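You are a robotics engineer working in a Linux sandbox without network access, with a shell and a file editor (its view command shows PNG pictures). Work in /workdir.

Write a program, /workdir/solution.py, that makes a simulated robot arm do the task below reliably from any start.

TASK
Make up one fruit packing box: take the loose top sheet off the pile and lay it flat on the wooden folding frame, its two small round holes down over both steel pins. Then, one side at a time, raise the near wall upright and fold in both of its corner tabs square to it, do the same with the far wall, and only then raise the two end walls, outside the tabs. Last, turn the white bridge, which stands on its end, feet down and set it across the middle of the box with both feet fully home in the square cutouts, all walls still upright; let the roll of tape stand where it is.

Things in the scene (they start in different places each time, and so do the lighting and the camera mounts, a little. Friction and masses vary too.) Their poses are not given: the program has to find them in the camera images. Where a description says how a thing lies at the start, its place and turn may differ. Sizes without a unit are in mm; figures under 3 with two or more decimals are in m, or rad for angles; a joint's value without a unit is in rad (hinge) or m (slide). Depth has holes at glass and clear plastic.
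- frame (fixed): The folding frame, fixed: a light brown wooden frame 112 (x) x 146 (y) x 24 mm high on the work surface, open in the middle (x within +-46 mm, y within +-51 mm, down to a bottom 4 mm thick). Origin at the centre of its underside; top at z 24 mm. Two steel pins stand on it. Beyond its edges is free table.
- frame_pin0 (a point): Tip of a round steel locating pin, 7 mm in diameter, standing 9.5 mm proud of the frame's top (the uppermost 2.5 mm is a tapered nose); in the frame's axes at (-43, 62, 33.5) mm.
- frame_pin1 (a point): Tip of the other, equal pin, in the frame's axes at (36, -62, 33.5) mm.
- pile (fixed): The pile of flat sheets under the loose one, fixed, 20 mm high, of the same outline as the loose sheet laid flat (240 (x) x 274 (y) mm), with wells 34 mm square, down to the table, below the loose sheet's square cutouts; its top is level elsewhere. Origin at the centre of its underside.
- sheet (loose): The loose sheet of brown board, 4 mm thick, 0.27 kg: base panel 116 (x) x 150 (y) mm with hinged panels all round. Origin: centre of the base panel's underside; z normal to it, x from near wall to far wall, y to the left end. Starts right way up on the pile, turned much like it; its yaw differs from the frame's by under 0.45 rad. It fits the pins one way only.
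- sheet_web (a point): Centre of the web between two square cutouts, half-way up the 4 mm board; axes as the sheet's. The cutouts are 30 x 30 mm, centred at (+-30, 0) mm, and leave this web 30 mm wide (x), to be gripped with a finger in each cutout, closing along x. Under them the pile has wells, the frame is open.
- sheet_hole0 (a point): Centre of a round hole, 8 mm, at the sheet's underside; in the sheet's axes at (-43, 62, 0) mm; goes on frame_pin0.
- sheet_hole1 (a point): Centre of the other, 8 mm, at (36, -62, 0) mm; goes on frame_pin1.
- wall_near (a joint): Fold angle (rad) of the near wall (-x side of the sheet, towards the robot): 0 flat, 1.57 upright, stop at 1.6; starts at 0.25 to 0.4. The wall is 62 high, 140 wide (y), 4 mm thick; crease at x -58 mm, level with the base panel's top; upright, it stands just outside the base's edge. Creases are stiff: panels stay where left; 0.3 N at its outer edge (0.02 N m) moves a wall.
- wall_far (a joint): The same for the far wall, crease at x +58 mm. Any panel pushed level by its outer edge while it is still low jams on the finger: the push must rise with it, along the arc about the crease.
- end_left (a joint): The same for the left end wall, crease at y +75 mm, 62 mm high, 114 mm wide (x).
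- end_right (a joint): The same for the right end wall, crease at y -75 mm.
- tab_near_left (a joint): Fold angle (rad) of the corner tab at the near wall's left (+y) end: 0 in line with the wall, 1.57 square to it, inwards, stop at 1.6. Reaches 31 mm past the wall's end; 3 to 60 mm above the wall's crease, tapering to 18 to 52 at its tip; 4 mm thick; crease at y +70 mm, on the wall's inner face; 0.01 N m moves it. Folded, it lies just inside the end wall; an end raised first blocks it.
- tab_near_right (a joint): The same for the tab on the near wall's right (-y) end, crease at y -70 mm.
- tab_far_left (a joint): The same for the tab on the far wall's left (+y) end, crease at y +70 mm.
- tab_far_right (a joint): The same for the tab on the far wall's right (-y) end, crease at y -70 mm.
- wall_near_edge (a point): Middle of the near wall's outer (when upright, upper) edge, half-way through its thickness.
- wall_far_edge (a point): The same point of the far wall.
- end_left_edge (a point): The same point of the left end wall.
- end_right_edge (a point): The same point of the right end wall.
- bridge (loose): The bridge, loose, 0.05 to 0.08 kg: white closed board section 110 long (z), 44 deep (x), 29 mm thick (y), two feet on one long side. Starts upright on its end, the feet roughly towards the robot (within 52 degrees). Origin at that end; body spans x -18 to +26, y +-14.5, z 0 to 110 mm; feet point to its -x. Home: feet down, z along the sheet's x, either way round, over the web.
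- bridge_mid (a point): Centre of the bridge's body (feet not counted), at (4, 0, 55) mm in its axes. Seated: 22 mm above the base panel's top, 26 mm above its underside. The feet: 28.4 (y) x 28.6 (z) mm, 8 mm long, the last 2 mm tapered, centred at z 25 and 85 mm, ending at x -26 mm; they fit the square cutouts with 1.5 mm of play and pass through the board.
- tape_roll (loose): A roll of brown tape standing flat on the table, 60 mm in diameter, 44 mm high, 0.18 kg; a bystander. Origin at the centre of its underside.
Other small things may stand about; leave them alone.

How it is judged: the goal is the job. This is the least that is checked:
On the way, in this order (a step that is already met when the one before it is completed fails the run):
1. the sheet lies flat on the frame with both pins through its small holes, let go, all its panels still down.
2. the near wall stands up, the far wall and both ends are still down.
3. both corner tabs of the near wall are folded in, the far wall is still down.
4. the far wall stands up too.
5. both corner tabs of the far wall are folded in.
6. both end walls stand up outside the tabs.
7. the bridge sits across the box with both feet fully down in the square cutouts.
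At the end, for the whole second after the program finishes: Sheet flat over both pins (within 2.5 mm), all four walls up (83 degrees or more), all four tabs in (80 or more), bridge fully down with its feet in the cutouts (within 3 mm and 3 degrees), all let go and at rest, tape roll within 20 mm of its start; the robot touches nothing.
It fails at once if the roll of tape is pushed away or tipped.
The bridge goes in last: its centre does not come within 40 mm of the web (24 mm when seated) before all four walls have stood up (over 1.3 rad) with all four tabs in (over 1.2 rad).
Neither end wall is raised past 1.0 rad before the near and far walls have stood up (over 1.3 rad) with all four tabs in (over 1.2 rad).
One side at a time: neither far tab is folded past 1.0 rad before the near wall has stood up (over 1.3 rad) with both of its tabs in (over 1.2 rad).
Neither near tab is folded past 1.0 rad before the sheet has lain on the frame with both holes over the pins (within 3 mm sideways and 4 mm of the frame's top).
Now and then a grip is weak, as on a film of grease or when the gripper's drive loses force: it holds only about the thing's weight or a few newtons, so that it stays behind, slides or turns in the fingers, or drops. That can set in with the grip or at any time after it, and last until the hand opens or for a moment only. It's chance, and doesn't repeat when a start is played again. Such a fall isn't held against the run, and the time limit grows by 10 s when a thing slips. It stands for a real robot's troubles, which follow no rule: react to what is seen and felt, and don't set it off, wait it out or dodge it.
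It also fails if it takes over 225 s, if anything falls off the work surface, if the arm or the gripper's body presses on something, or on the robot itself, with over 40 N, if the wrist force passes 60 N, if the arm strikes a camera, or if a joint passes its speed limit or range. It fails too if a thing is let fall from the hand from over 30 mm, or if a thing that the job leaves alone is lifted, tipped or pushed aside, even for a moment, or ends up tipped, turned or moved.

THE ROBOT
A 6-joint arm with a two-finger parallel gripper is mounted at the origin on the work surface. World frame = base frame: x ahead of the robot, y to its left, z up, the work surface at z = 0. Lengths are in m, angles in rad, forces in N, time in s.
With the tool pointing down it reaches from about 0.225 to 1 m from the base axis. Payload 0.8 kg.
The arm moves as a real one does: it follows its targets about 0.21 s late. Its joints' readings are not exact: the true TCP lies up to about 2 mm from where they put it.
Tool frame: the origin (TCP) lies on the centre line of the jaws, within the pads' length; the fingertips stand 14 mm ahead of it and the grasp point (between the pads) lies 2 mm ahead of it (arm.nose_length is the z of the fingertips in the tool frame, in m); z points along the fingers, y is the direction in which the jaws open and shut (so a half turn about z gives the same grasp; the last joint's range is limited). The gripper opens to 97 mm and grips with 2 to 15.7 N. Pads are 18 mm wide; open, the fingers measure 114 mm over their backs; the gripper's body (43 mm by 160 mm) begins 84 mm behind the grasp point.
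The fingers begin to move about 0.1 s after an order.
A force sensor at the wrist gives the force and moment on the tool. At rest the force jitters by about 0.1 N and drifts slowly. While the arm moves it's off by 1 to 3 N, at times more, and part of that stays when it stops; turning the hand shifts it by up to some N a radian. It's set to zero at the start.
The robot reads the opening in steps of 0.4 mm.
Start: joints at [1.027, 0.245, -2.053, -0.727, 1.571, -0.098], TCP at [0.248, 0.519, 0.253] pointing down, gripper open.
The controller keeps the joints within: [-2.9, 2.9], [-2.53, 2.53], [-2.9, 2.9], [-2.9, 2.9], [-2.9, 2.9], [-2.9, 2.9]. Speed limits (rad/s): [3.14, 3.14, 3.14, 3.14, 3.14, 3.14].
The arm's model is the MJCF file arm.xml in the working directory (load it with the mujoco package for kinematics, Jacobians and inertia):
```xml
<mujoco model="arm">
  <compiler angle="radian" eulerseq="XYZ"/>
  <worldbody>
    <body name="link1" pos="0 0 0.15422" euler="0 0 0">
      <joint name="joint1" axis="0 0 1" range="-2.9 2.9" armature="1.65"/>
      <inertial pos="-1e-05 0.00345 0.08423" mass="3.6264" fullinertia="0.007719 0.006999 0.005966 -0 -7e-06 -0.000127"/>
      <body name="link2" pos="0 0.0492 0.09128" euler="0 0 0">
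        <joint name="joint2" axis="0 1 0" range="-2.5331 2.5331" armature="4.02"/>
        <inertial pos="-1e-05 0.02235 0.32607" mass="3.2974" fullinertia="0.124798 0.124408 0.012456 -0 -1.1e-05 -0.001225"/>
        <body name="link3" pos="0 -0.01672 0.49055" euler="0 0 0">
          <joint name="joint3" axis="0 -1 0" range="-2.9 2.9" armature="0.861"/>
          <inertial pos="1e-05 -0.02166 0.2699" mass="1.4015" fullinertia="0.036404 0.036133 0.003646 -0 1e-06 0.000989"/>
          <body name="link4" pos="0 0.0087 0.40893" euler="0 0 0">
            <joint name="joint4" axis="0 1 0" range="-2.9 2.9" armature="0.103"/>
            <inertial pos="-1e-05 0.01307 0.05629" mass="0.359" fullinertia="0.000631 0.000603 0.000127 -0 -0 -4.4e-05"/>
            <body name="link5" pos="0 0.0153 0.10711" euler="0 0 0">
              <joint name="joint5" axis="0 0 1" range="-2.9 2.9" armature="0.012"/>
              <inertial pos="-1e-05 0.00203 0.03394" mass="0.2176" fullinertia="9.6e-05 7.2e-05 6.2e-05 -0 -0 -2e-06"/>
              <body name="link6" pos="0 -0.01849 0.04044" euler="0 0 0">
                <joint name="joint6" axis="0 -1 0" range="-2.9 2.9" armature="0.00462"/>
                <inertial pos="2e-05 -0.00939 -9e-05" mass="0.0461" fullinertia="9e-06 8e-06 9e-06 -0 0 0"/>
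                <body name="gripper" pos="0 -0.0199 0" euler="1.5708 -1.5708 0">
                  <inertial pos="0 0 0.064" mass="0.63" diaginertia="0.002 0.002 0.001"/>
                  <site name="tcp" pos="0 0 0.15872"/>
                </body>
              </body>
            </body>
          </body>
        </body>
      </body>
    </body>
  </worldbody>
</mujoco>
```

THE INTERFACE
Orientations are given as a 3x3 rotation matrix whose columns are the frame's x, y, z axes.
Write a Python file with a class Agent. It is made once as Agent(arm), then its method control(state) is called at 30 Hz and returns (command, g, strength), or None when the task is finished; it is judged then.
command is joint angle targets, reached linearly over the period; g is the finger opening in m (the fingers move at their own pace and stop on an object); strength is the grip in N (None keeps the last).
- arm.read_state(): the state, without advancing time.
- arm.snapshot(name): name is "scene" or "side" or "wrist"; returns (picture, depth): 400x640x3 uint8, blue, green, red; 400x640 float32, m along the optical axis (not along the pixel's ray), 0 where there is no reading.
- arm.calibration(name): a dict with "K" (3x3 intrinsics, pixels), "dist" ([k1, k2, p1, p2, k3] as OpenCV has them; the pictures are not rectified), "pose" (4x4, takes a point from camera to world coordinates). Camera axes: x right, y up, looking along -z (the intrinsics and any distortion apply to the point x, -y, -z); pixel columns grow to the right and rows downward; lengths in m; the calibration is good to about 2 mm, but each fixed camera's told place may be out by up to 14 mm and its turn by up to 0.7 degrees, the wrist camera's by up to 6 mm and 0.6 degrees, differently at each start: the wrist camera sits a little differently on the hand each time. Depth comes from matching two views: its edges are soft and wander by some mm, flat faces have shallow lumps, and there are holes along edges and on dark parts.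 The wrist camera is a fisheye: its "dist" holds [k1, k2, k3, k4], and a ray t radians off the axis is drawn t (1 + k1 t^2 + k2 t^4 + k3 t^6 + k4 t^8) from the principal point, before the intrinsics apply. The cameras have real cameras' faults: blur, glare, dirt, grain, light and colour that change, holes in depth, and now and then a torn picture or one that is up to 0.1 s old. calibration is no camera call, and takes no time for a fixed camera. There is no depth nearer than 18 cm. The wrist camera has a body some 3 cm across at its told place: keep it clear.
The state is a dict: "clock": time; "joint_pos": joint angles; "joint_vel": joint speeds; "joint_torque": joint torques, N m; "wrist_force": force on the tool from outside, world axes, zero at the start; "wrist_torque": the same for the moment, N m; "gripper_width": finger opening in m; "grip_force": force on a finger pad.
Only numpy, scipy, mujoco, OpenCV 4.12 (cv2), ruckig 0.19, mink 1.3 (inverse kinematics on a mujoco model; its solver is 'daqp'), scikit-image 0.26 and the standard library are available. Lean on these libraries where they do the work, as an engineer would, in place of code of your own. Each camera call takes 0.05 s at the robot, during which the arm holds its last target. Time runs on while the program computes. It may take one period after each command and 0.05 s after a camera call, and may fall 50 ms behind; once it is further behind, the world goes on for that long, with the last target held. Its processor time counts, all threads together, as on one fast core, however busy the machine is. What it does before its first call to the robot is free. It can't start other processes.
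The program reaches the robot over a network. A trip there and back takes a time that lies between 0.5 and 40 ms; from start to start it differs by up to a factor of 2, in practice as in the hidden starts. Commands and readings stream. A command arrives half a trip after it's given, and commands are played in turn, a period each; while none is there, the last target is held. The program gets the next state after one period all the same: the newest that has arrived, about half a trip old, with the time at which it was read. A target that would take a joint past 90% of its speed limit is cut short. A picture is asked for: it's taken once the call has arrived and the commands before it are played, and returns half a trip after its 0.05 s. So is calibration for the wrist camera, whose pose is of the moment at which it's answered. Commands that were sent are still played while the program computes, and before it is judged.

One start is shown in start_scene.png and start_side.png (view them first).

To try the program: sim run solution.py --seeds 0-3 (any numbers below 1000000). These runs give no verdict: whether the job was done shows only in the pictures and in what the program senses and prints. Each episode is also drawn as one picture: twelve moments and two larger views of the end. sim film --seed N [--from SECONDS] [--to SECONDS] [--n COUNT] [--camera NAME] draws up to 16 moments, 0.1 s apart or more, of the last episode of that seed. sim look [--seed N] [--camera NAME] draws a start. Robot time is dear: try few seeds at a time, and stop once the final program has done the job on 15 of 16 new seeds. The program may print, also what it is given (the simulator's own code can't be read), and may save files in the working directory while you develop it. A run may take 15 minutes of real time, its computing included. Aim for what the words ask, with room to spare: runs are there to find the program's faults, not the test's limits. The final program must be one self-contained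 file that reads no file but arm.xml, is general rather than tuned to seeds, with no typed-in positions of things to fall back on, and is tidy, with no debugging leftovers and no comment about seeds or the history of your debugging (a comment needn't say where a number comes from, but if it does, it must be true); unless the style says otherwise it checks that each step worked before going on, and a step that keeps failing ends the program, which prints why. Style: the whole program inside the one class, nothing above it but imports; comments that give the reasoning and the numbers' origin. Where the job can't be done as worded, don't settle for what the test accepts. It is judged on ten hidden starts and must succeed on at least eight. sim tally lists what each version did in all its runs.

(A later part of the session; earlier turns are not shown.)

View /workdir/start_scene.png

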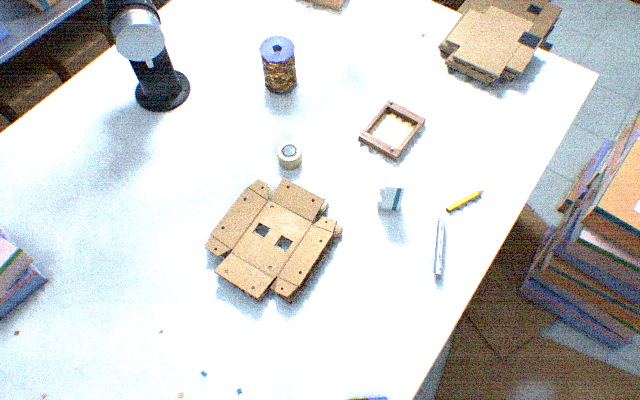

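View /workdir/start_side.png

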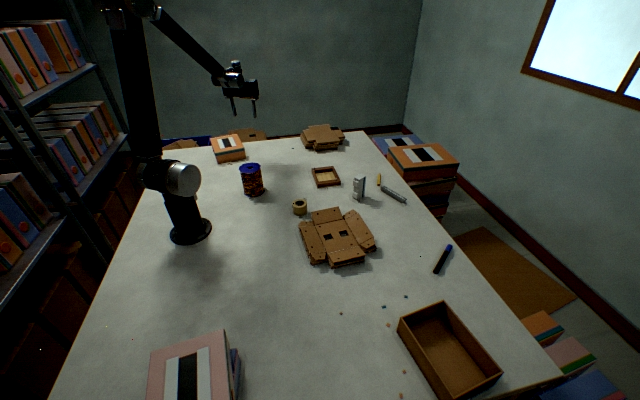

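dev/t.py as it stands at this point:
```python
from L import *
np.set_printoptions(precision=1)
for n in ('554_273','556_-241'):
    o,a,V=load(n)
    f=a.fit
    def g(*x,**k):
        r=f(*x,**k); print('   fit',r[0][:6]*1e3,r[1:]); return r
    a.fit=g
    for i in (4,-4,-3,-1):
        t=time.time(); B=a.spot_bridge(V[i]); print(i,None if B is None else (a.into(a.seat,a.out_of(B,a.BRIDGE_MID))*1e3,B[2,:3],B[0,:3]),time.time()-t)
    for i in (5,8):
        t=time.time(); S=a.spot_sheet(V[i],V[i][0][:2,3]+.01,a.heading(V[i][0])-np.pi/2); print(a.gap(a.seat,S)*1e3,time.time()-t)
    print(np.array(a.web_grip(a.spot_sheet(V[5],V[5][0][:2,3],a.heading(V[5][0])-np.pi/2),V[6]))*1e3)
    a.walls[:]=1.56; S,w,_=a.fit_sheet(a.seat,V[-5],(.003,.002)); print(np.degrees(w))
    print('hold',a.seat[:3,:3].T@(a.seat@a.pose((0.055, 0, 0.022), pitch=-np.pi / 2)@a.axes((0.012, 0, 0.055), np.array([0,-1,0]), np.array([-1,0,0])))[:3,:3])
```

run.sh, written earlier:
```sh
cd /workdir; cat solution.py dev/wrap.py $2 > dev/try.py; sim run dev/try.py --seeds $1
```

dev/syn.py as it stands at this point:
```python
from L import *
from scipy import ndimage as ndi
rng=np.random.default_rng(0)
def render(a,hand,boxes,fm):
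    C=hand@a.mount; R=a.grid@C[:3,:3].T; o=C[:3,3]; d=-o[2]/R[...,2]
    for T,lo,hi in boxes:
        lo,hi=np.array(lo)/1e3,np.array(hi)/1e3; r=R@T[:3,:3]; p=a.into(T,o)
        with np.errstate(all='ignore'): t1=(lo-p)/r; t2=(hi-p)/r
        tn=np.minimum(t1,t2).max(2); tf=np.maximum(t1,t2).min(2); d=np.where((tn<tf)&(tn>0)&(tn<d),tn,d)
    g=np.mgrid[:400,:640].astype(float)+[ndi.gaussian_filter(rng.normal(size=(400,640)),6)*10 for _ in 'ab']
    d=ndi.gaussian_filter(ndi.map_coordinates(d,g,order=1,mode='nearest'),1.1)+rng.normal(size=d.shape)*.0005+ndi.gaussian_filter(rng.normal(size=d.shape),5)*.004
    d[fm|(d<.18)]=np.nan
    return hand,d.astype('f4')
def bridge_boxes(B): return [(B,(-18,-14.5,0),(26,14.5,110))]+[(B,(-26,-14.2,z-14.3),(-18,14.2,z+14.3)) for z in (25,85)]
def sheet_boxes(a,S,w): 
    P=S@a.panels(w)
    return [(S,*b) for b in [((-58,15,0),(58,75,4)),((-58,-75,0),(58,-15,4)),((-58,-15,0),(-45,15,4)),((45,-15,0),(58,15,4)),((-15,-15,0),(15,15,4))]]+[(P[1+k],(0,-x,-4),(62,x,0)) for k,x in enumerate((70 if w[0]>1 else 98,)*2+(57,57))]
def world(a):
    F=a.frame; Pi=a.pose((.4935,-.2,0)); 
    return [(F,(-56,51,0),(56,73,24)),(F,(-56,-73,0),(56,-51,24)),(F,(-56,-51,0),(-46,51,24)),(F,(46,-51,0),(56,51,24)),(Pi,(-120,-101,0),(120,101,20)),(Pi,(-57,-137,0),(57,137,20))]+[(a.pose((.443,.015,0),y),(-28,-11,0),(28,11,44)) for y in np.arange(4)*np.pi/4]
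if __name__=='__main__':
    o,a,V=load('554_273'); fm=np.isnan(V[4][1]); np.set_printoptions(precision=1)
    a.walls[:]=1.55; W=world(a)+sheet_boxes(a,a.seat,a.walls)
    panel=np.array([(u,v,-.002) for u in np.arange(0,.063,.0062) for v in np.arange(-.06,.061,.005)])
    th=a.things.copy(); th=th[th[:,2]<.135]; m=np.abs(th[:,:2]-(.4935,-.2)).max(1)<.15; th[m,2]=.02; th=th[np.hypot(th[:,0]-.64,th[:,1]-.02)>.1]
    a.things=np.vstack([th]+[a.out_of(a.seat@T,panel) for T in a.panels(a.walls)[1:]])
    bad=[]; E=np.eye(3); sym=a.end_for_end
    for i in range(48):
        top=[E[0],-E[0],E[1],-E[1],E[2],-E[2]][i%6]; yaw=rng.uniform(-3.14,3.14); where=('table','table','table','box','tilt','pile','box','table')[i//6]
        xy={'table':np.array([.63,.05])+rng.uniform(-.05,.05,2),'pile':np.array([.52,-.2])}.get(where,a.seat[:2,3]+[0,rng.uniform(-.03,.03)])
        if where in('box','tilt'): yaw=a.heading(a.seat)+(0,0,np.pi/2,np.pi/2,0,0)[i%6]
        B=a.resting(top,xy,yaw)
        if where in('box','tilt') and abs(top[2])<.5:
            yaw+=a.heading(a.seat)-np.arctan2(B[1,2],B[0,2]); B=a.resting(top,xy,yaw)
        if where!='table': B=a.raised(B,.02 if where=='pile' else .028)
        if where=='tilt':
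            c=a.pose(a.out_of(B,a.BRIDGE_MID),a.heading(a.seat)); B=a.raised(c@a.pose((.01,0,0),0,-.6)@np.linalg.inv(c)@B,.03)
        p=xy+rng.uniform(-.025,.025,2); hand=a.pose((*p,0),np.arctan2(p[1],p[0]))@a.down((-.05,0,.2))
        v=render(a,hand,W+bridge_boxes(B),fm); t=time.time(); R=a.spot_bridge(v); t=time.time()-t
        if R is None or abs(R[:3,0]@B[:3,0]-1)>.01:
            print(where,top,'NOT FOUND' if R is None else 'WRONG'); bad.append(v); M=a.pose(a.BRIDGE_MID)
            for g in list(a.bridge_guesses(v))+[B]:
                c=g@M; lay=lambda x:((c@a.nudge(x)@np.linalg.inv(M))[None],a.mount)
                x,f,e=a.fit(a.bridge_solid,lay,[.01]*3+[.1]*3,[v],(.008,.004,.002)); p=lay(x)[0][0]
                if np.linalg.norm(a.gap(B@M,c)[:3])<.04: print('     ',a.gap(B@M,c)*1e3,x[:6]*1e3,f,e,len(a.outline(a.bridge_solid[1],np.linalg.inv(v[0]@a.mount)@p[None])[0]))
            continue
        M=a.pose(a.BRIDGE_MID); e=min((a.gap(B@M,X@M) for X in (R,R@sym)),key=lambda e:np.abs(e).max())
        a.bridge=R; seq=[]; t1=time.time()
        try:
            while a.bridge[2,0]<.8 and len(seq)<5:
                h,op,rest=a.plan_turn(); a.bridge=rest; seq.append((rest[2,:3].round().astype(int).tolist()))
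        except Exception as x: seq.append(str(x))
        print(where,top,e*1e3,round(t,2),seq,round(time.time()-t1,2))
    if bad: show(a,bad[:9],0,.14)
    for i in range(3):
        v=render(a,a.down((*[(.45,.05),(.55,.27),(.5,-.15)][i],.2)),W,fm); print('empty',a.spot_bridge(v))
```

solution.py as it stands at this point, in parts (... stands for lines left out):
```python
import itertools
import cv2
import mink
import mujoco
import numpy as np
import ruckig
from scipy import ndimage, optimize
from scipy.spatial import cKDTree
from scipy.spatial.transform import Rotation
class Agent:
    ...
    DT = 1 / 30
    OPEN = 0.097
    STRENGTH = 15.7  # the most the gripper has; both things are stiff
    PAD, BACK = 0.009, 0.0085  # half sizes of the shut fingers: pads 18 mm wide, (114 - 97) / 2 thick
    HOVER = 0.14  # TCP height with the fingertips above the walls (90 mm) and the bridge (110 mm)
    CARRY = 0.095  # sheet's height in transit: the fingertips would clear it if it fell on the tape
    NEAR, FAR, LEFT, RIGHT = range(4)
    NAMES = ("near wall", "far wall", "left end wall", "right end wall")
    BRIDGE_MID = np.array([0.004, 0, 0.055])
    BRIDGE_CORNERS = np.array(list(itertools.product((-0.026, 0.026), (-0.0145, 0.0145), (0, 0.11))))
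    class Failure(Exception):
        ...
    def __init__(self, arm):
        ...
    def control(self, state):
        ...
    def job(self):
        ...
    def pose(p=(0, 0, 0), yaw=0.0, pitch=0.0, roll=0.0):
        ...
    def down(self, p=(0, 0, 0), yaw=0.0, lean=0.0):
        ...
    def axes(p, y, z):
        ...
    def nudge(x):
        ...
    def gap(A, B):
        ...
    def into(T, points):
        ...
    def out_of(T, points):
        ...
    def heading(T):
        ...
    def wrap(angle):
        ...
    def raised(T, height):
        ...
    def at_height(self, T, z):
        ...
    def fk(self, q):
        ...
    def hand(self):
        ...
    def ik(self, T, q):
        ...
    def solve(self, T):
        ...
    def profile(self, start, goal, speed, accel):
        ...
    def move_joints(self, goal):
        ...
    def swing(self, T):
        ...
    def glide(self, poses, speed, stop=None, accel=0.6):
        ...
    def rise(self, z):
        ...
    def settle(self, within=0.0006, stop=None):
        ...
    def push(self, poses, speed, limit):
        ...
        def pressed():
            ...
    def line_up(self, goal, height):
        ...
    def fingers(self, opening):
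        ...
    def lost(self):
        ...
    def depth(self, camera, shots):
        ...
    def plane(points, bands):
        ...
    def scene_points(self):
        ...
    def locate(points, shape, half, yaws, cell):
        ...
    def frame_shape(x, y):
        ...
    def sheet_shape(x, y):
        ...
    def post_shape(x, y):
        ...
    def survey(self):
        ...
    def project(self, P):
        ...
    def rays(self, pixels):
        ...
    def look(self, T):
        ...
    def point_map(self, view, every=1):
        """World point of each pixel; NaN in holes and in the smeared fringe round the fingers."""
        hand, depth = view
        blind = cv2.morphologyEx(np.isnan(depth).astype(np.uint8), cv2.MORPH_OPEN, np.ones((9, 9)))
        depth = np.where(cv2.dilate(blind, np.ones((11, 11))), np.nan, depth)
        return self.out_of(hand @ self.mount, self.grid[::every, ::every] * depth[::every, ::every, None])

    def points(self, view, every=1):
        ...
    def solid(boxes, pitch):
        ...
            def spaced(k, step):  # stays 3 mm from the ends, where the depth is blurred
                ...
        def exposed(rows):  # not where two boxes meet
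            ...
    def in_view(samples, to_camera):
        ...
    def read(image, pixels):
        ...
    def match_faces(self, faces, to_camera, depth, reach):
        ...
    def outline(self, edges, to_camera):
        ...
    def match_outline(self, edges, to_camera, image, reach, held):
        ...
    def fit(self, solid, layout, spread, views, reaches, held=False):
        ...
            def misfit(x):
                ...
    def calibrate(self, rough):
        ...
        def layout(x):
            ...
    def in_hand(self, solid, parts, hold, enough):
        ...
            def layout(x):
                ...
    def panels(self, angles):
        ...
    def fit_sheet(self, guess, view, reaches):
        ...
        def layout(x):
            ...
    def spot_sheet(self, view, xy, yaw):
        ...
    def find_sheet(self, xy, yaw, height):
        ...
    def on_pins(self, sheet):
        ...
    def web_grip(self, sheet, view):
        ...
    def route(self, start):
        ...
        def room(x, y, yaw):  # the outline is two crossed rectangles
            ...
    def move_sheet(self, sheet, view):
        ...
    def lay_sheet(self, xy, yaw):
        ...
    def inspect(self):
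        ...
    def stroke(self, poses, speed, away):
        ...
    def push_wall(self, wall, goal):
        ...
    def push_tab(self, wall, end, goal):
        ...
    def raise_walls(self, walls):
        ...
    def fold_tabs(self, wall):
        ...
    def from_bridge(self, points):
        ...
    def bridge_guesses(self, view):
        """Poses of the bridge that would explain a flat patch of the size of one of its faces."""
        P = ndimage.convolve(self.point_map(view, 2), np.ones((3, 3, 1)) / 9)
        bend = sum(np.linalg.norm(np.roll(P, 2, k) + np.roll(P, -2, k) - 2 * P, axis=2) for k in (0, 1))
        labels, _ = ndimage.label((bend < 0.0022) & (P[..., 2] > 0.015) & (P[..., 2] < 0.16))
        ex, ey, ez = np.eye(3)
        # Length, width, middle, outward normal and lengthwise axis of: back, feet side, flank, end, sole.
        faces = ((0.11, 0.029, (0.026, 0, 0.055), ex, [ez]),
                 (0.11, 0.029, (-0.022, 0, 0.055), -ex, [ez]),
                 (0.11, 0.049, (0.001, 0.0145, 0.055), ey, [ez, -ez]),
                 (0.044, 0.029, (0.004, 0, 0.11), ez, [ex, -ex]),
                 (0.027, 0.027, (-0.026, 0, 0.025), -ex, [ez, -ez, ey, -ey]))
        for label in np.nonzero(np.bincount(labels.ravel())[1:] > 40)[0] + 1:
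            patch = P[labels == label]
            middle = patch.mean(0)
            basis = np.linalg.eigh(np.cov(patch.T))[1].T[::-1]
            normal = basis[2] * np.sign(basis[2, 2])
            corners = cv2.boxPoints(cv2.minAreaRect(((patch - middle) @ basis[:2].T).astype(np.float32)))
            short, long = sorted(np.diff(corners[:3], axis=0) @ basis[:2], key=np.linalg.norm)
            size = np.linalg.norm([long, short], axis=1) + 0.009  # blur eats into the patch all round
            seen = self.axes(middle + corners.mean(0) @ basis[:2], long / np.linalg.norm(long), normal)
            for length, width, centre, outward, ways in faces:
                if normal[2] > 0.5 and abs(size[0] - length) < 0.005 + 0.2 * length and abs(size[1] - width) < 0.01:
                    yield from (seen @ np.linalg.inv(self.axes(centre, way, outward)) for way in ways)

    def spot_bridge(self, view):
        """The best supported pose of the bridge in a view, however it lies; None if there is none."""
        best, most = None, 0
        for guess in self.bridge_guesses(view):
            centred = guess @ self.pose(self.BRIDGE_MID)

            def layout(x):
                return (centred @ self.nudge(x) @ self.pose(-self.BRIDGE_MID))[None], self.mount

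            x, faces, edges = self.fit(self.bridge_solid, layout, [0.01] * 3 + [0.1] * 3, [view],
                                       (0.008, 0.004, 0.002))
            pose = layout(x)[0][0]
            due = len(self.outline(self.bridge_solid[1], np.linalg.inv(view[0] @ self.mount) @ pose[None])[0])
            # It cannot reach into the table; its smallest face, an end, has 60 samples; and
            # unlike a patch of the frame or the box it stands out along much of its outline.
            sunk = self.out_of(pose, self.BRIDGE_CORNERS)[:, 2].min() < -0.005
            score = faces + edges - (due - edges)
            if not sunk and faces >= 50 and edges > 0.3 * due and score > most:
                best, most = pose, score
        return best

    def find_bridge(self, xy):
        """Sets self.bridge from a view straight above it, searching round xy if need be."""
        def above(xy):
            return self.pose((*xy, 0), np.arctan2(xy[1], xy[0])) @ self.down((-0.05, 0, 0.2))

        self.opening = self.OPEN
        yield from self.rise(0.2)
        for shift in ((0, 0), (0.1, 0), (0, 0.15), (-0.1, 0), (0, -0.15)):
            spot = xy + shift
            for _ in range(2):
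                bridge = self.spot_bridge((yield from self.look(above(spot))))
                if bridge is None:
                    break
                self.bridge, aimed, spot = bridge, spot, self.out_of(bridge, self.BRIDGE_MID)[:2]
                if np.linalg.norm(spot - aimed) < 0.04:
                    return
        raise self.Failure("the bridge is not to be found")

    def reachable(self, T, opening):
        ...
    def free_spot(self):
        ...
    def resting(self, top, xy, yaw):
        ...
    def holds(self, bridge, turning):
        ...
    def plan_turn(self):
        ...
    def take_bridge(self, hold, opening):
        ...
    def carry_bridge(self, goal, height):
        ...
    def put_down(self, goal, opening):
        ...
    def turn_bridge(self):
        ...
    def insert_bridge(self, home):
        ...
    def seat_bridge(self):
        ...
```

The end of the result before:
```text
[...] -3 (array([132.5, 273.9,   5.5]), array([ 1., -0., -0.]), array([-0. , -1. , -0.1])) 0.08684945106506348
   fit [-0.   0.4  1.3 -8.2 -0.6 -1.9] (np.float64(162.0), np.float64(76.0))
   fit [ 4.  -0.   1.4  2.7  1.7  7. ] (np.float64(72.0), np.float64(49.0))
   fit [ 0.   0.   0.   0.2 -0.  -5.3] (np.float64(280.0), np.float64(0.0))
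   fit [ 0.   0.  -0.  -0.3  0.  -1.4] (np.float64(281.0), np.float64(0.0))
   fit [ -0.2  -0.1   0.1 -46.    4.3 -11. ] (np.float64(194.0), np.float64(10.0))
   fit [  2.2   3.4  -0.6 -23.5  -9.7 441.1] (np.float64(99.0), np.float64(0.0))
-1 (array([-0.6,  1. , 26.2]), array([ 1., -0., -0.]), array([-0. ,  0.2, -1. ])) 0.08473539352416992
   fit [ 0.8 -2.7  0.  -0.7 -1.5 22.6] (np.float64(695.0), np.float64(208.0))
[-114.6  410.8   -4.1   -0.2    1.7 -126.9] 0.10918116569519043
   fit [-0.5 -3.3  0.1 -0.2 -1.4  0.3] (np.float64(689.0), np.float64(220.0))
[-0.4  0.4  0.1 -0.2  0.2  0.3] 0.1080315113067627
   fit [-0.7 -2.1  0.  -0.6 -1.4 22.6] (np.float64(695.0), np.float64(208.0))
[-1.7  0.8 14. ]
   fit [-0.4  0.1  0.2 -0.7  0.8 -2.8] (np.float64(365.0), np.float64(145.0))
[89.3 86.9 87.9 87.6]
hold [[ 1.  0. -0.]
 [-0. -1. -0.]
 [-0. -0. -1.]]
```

```bash
cd /workdir; python - <<'E'
s=open('solution.py').read()
def rep(a,b,n=1):
    global s
    assert s.count(a)==1,a
    s=s.replace(a,b)
rep('''        P = ndimage.convolve(self.point_map(view, 2), np.ones((3, 3, 1)) / 9)
''','''        hand, depth = view
        with np.errstate(invalid="ignore"):  # smoothing that also closes small holes
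            depth = cv2.blur(np.nan_to_num(depth), (5, 5)) / cv2.blur(np.isfinite(depth).astype(np.float32), (5, 5))
        P = self.point_map((hand, depth), 2)
''')
rep("(bend < 0.0022)","(bend < 0.0018)")
rep("score = faces + edges - (due - edges)","score = faces - 0.2 * (due - edges)")
rep("@ self.down((-0.05, 0, 0.2))","@ self.down((-0.043, 0, 0.19), 0, -0.2)")
rep("        def above(xy):\n","        def above(xy):  # the lean makes up for the camera's own, so that it looks straight down\n")
rep("""        yield from self.rise(0.2)
""","""        yield from self.rise(0.18)
""")
open('solution.py','w').write(s)
E
cd dev; sed -i 's/a.down((-.05,0,.2))/a.down((-.043,0,.19),0,-.2)/' syn.py; OMP_NUM_THREADS=1 python -W error syn.py | grep -E "^   |NOT|WRONG|room|empty|rror"; OMP_NUM_THREADS=1 python t.py | grep -v fit; cd ..; bash dev/run.sh 3-6
```

```text
box [-0. -1. -0.] [ 0.   0.   0.   0.   0.2 -2.6] 0.08 ['there is no room to take hold of the bridge'] 0.04
empty None
empty None
empty None
4 (array([  64.8, -291.7,   31.5]), array([-0.,  0.,  1.]), array([ 0.9, -0.3,  0. ])) 0.0657796859741211
-4 (array([  64.7, -292. ,   31.6]), array([-0.,  0.,  1.]), array([ 0.9, -0.3,  0. ])) 0.0568997859954834
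-3 (array([  87.4, -316.1,    6.5]), array([ 1.,  0., -0.]), array([-0. ,  1. , -0.1])) 0.033980369567871094
-1 (array([ 0.1, -0.8, 26.1]), array([1., 0., 0.]), array([ 0. , -0.1, -1. ])) 0.08260297775268555
[-132.2 -458.1   -2.7   -3.5   -0.5 -165.7] 0.10543346405029297
[-0.1  0.2  0.1 -1.8  0.4 -0.9] 0.10336685180664062
[ 5.3 -0.1 14. ]
[91.2 88.1 87.9 87.8]
hold [[ 1. -0. -0.]
 [ 0. -1.  0.]
 [-0.  0. -1.]]
4 (array([111.6, 300.8,  30.6]), array([-0.,  0.,  1.]), array([ 1. ,  0.2, -0. ])) 0.03374338150024414
-4 (array([111.5, 300.8,  30.6]), array([-0.,  0.,  1.]), array([1. , 0.2, 0. ])) 0.1323411464691162
-3 (array([132.1, 273.9,   5.4]), array([ 1., -0., -0.]), array([-0. , -1. , -0.1])) 0.03374171257019043
-1 (array([-0.6,  1. , 26.2]), array([ 1., -0., -0.]), array([-0. ,  0.2, -1. ])) 0.0845792293548584
[-114.6  410.8   -4.1   -0.2    1.7 -126.9] 0.1022026538848877
[-0.4  0.4  0.1 -0.2  0.2  0.3] 0.10312366485595703
[-1.7  0.8 14. ]
[89.3 86.9 87.9 87.6]
hold [[ 1.  0. -0.]
 [-0. -1. -0.]
 [-0. -0. -1.]]
seed 3: ran (116.78 s, 0.88 s of it while the program computed)
  peaks (forces smoothed over 0.04 s; joint_speed as a share of its limit): {'wrist_N': 10.46, 'joint_speed': 0.77}
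  printed:
      10.6 frame [563.2 250.    0.3] 0.03 mount [-0.1  0.4  1.6  1.9  2.9  3.4] (np.float64(279.25), np.float64(170.5))
      13.3 bridge [ -83.1 -222.4   31.7] up(deg) [-0.2 -0.  89.8]
      17.6 sheet [ -82.1 -464.2   -2.8   -2.     0.8 -198.2] [19.4 20.7 22.3 16.5] (np.float64(651.0), np.float64(179.0))
      17.6 web [ 4.9  1.5 14. ]
      22.6 route z 0.095 bow [158.5 -22. ]
      26.6 in_hand [ 0.  -0.  -0.3 -0.  -6.3 -1.3] 74.0
      28.9 line_up miss [-0.3  0.  -0.1]
      32.7 sheet [-0.1 -0.2  0.2 -1.8  2.9 -1.8] [19.1 19.6 22.4 16.4] (np.float64(684.0), np.float64(218.0))
      39.6 walls [88.7 19.6 21.7 16.2] tabs [1.7 2.3 0.  0. ]
      50.9 walls [89.2 19.6 21.6 16. ] tabs [91.7 92.8  0.   0. ]
      58.0 walls [88.8 88.3 21.7 16. ] tabs [91.  92.7 -1.1  2.7]
      69.2 walls [88.7 88.4 21.8 16.1] tabs [91.2 92.1 91.9 89.5]
      81.3 walls [88.7 88.4 88.2 88.9] tabs [85.6 84.7 83.7 83.5]
      84.0 bridge [ -82.3 -221.9   31.8] up(deg) [-0.1  0.6 89.4]
      88.5 took 28.9 lean 40 q6 -2.67
      94.7 push stopped 0.012 3 [-0.2  0.   0.6]
      98.5 bridge [ -81.8 -211.9    6.8] up(deg) [89.9  0.1  0.1]
     102.6 took 28.9 lean 0 q6 1.52
     105.7 in_hand [ -0.    0.   -0.4  -0.  -17.3  -0.1] 23.0
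     107.3 line_up miss [0.2 0.2 0.3]
     110.5 push stopped 0.012 7 [0.2 0.1 1. ]
     113.3 bridge [ 1.   0.5 26.2] up(deg) [89.6  0.3  0.1]
     115.2 walls [88.8 88.4 88.2 88.9] tabs [85.1 84.8 84.2 83.9]
    The box is made up.
    dev/data/r_563_250.pkl
seed 4: ran (118.82 s, 0.95 s of it while the program computed)
  peaks (forces smoothed over 0.04 s; joint_speed as a share of its limit): {'wrist_N': 8.75, 'joint_speed': 0.76}
  printed:
      11.3 frame [ 531.2 -174.2    0.3] -0.16 mount [ 0.9  3.1 -4.6  2.6 -1.2 11.5] (np.float64(275.75), np.float64(171.5))
      14.0 bridge [119.9 258.5  30.3] up(deg) [ 0.1  0.3 89.7]
      18.0 sheet [-56.1 363.2  -4.2  -1.1   3.4 -12.3] [21.1 22.8 17.1 22.5] (np.float64(648.0), np.float64(187.0))
      18.0 web [-0.4 -1.9 14. ]
      22.3 route z 0.095 bow [-40.    0.1]
      25.5 in_hand [-0.4 -0.  -0.7 -0.  -1.   0.1] 81.0
      28.0 line_up miss [-0.2  0.2 -0. ]
      32.0 sheet [ 0.1 -0.1  0.2 -1.2  2.8 -1.6] [20.4 21.2 17.4 21.7] (np.float64(678.0), np.float64(228.0))
      38.9 walls [89.1 21.2 16.  21.4] tabs [1.3 0.3 0.  0. ]
      50.0 walls [89.1 21.2 15.7 21.3] tabs [92.5 91.9  0.   0. ]
      57.1 walls [89.  88.4 16.  21.3] tabs [92.  91.7  1.3  0.8]
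      68.3 walls [88.7 88.6 16.  21.3] tabs [91.9 91.7 91.3 92.7]
      80.7 walls [88.8 88.6 88.6 89.1] tabs [86.  85.2 83.6 87.8]
      83.4 bridge [120.4 258.2  30.3] up(deg) [ 0.1  0.1 89.8]
      88.0 took 28.9 lean 40 q6 -0.3
      96.3 push stopped 0.012 3 [ 0.5 -0.1  1.8]
     100.5 bridge [113.7 175.7   5.6] up(deg) [89.8 -0.1 -0.2]
     104.5 took 28.9 lean 0 q6 1.46
     104.5 weak 8.828871846199036 0.028917
     107.5 in_hand [ -0.    0.   -2.2   0.  -20.4  -0.1] 24.0
     109.3 line_up miss [ 0.2 -0.2  0.2]
     112.6 push stopped 0.012 7 [ 0.3 -0.2  1.1]
     115.4 bridge [ 1.3 -0.2 26.2] up(deg) [89.9  0.1  0. ]
     117.2 walls [88.7 88.5 88.6 89. ] tabs [85.5 85.  83.5 88.1]
    The box is made up.
    dev/data/r_531_-174.pkl
seed 5: ran (121.09 s, 0.97 s of it while the program computed)
  peaks (forces smoothed over 0.04 s; joint_speed as a share of its limit): {'wrist_N': 11.41, 'joint_speed': 0.76}
  printed:
      10.5 frame [497.3 201.4   0.2] -0.08 mount [-1.1  5.  -2.7 -0.9 -0.3 -2.8] (np.float64(270.75), np.float64(171.0))
      13.3 bridge [ -34.  -229.2   31.6] up(deg) [-0.1 -0.3 89.7]
      17.4 sheet [  37.  -419.1   -3.2   -1.3    0.6 -146.7] [22.7 21.9 20.8 17.6] (np.float64(646.0), np.float64(132.0))
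      17.4 web [-4.6  0.1 14. ]
      22.7 route z 0.14 bow [0. 0.]
      26.3 in_hand [-0.1 -0.   0.6  0.   0.6 -0.8] 75.0
      28.9 line_up miss [-0.3 -0.  -0. ]
      30.8 push stopped 0.015 7 [0.1 0.  0.7]
      33.8 sheet [ 0.  -0.6  0.1 -1.4  1.5 -0.2] [22.5 21.9 21.4 17.5] (np.float64(666.0), np.float64(175.0))
      40.6 walls [89.2 21.9 20.6 17.2] tabs [ 0.7 -0.4  0.   0. ]
      51.9 walls [89.1 21.9 20.8 17.2] tabs [91.8 92.5  0.   0. ]
      58.8 walls [89.1 88.  20.7 17.2] tabs [91.8 93.1  1.2  1.3]
      70.0 walls [89.  88.  20.8 17.3] tabs [91.9 92.6 91.6 90.5]
      82.3 walls [89.1 88.  88.2 88.8] tabs [85.1 83.7 83.8 84.6]
      85.0 bridge [ -34.  -228.7   31.6] up(deg) [-0.2 -0.  89.8]
      89.2 took 28.9 lean 40 q6 -0.06
      97.8 push stopped 0.012 3 [0.1 0.3 1.7]
     102.0 bridge [  62.2 -179.4    6.4] up(deg) [89.8  0.1 -0.1]
     106.1 took 28.9 lean 0 q6 1.51
     109.2 in_hand [ 0.   0.  -0.2  0.  11.9  0.1] 22.0
     110.9 line_up miss [ 0.2 -0.2  0.1]
     114.9 push stopped 0.012 7 [ 0.3 -0.1  1.1]
     117.6 bridge [ 1.8  0.1 26.2] up(deg) [89.8  0.1  0.1]
     119.5 walls [88.9 88.  88.  88.8] tabs [85.4 84.4 83.5 84.7]
    The box is made up.
    dev/data/r_497_201.pkl
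seed 6: ran (116.05 s, 1.04 s of it while the program computed)
  peaks (forces smoothed over 0.04 s; joint_speed as a share of its limit): {'wrist_N': 13.77, 'joint_speed': 0.76}
  printed:
      11.0 frame [ 525.1 -239.     0.4] -0.05 mount [-1.1 -0.6  2.9  2.1  0.1  8.4] (np.float64(278.5), np.float64(169.0))
      13.7 bridge [114.7 234.2  30.6] up(deg) [-0.2 -0.2 89.7]
      17.5 sheet [-35.2 452.6  -4.5  -1.8   0.9 -40. ] [22.7 21.3 21.2 14.6] (np.float64(652.0), np.float64(182.0))
      17.5 web [ 4.4  3.6 14. ]
      22.4 route z 0.095 bow [-80.   -1.4]
      26.1 in_hand [  0.4  -0.1  -0.3   0.  -12.8  -3.9] 71.0
      28.3 line_up miss [-0.2  0.2 -0. ]
      32.2 sheet [ 0.1 -0.6  0.1 -2.4  0.2 -2.2] [22.5 20.5 21.  14.2] (np.float64(684.0), np.float64(172.0))
      38.9 walls [88.7 20.5 20.2 13.8] tabs [2.9 1.4 0.  0. ]
      50.1 walls [88.7 20.5 20.4 13.8] tabs [91.2 93.6  0.   0. ]
      57.1 walls [88.5 88.1 20.1 13.8] tabs [91.  93.   3.3 -1.3]
      68.4 walls [88.6 88.1 20.4 13.7] tabs [90.6 93.3 90.  92.2]
      80.6 walls [88.6 88.1 88.5 88.9] tabs [86.2 83.9 83.4 87. ]
      83.2 bridge [114.7 234.9  30.7] up(deg) [ 0.   0.3 89.7]
      88.1 took 28.9 lean 40 q6 -0.28
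      93.6 push stopped 0.012 3 [0.  0.  2.3]
      98.0 bridge [116.1 196.6   5.7] up(deg) [89.6  0.4  0.2]
     101.7 took 28.9 lean 0 q6 0.89
     104.8 in_hand [-0.   0.  -0.  -0.  -0.1 -0. ] 22.0
     105.1 weak 8.829492330551147 0.028917
     106.4 line_up miss [ 0.2 -0.3  0.3]
     109.9 push stopped 0.012 7 [0.  0.  5.4]
     112.7 bridge [-0.3 -0.5 26.2] up(deg) [89.9  0.1 -0.1]
     114.5 walls [88.6 88.  88.5 88.9] tabs [85.9 82.9 83.5 87.1]
    The box is made up.
    dev/data/r_525_-239.pkl
seed 3 drawn, picture: /workdir/pics/film_16_3.png
seed 4 drawn, picture: /workdir/pics/film_16_4.png
seed 5 drawn, picture: /workdir/pics/film_16_5.png
seed 6 drawn, picture: /workdir/pics/film_16_6.png
4 run
Exception ignored in: <_io.FileIO name='dev/data/r_554_273.pkl' mode='rb' closefd=True>
Traceback (most recent call last):
  File "/workdir/dev/L.py", line 6, in load
    o=pickle.load(open(f'dev/data/r_{n}.pkl','rb')); a=Agent(A()); a.note=lambda *x:print(*x)
ResourceWarning: unclosed file <_io.BufferedReader name='dev/data/r_554_273.pkl'>
```

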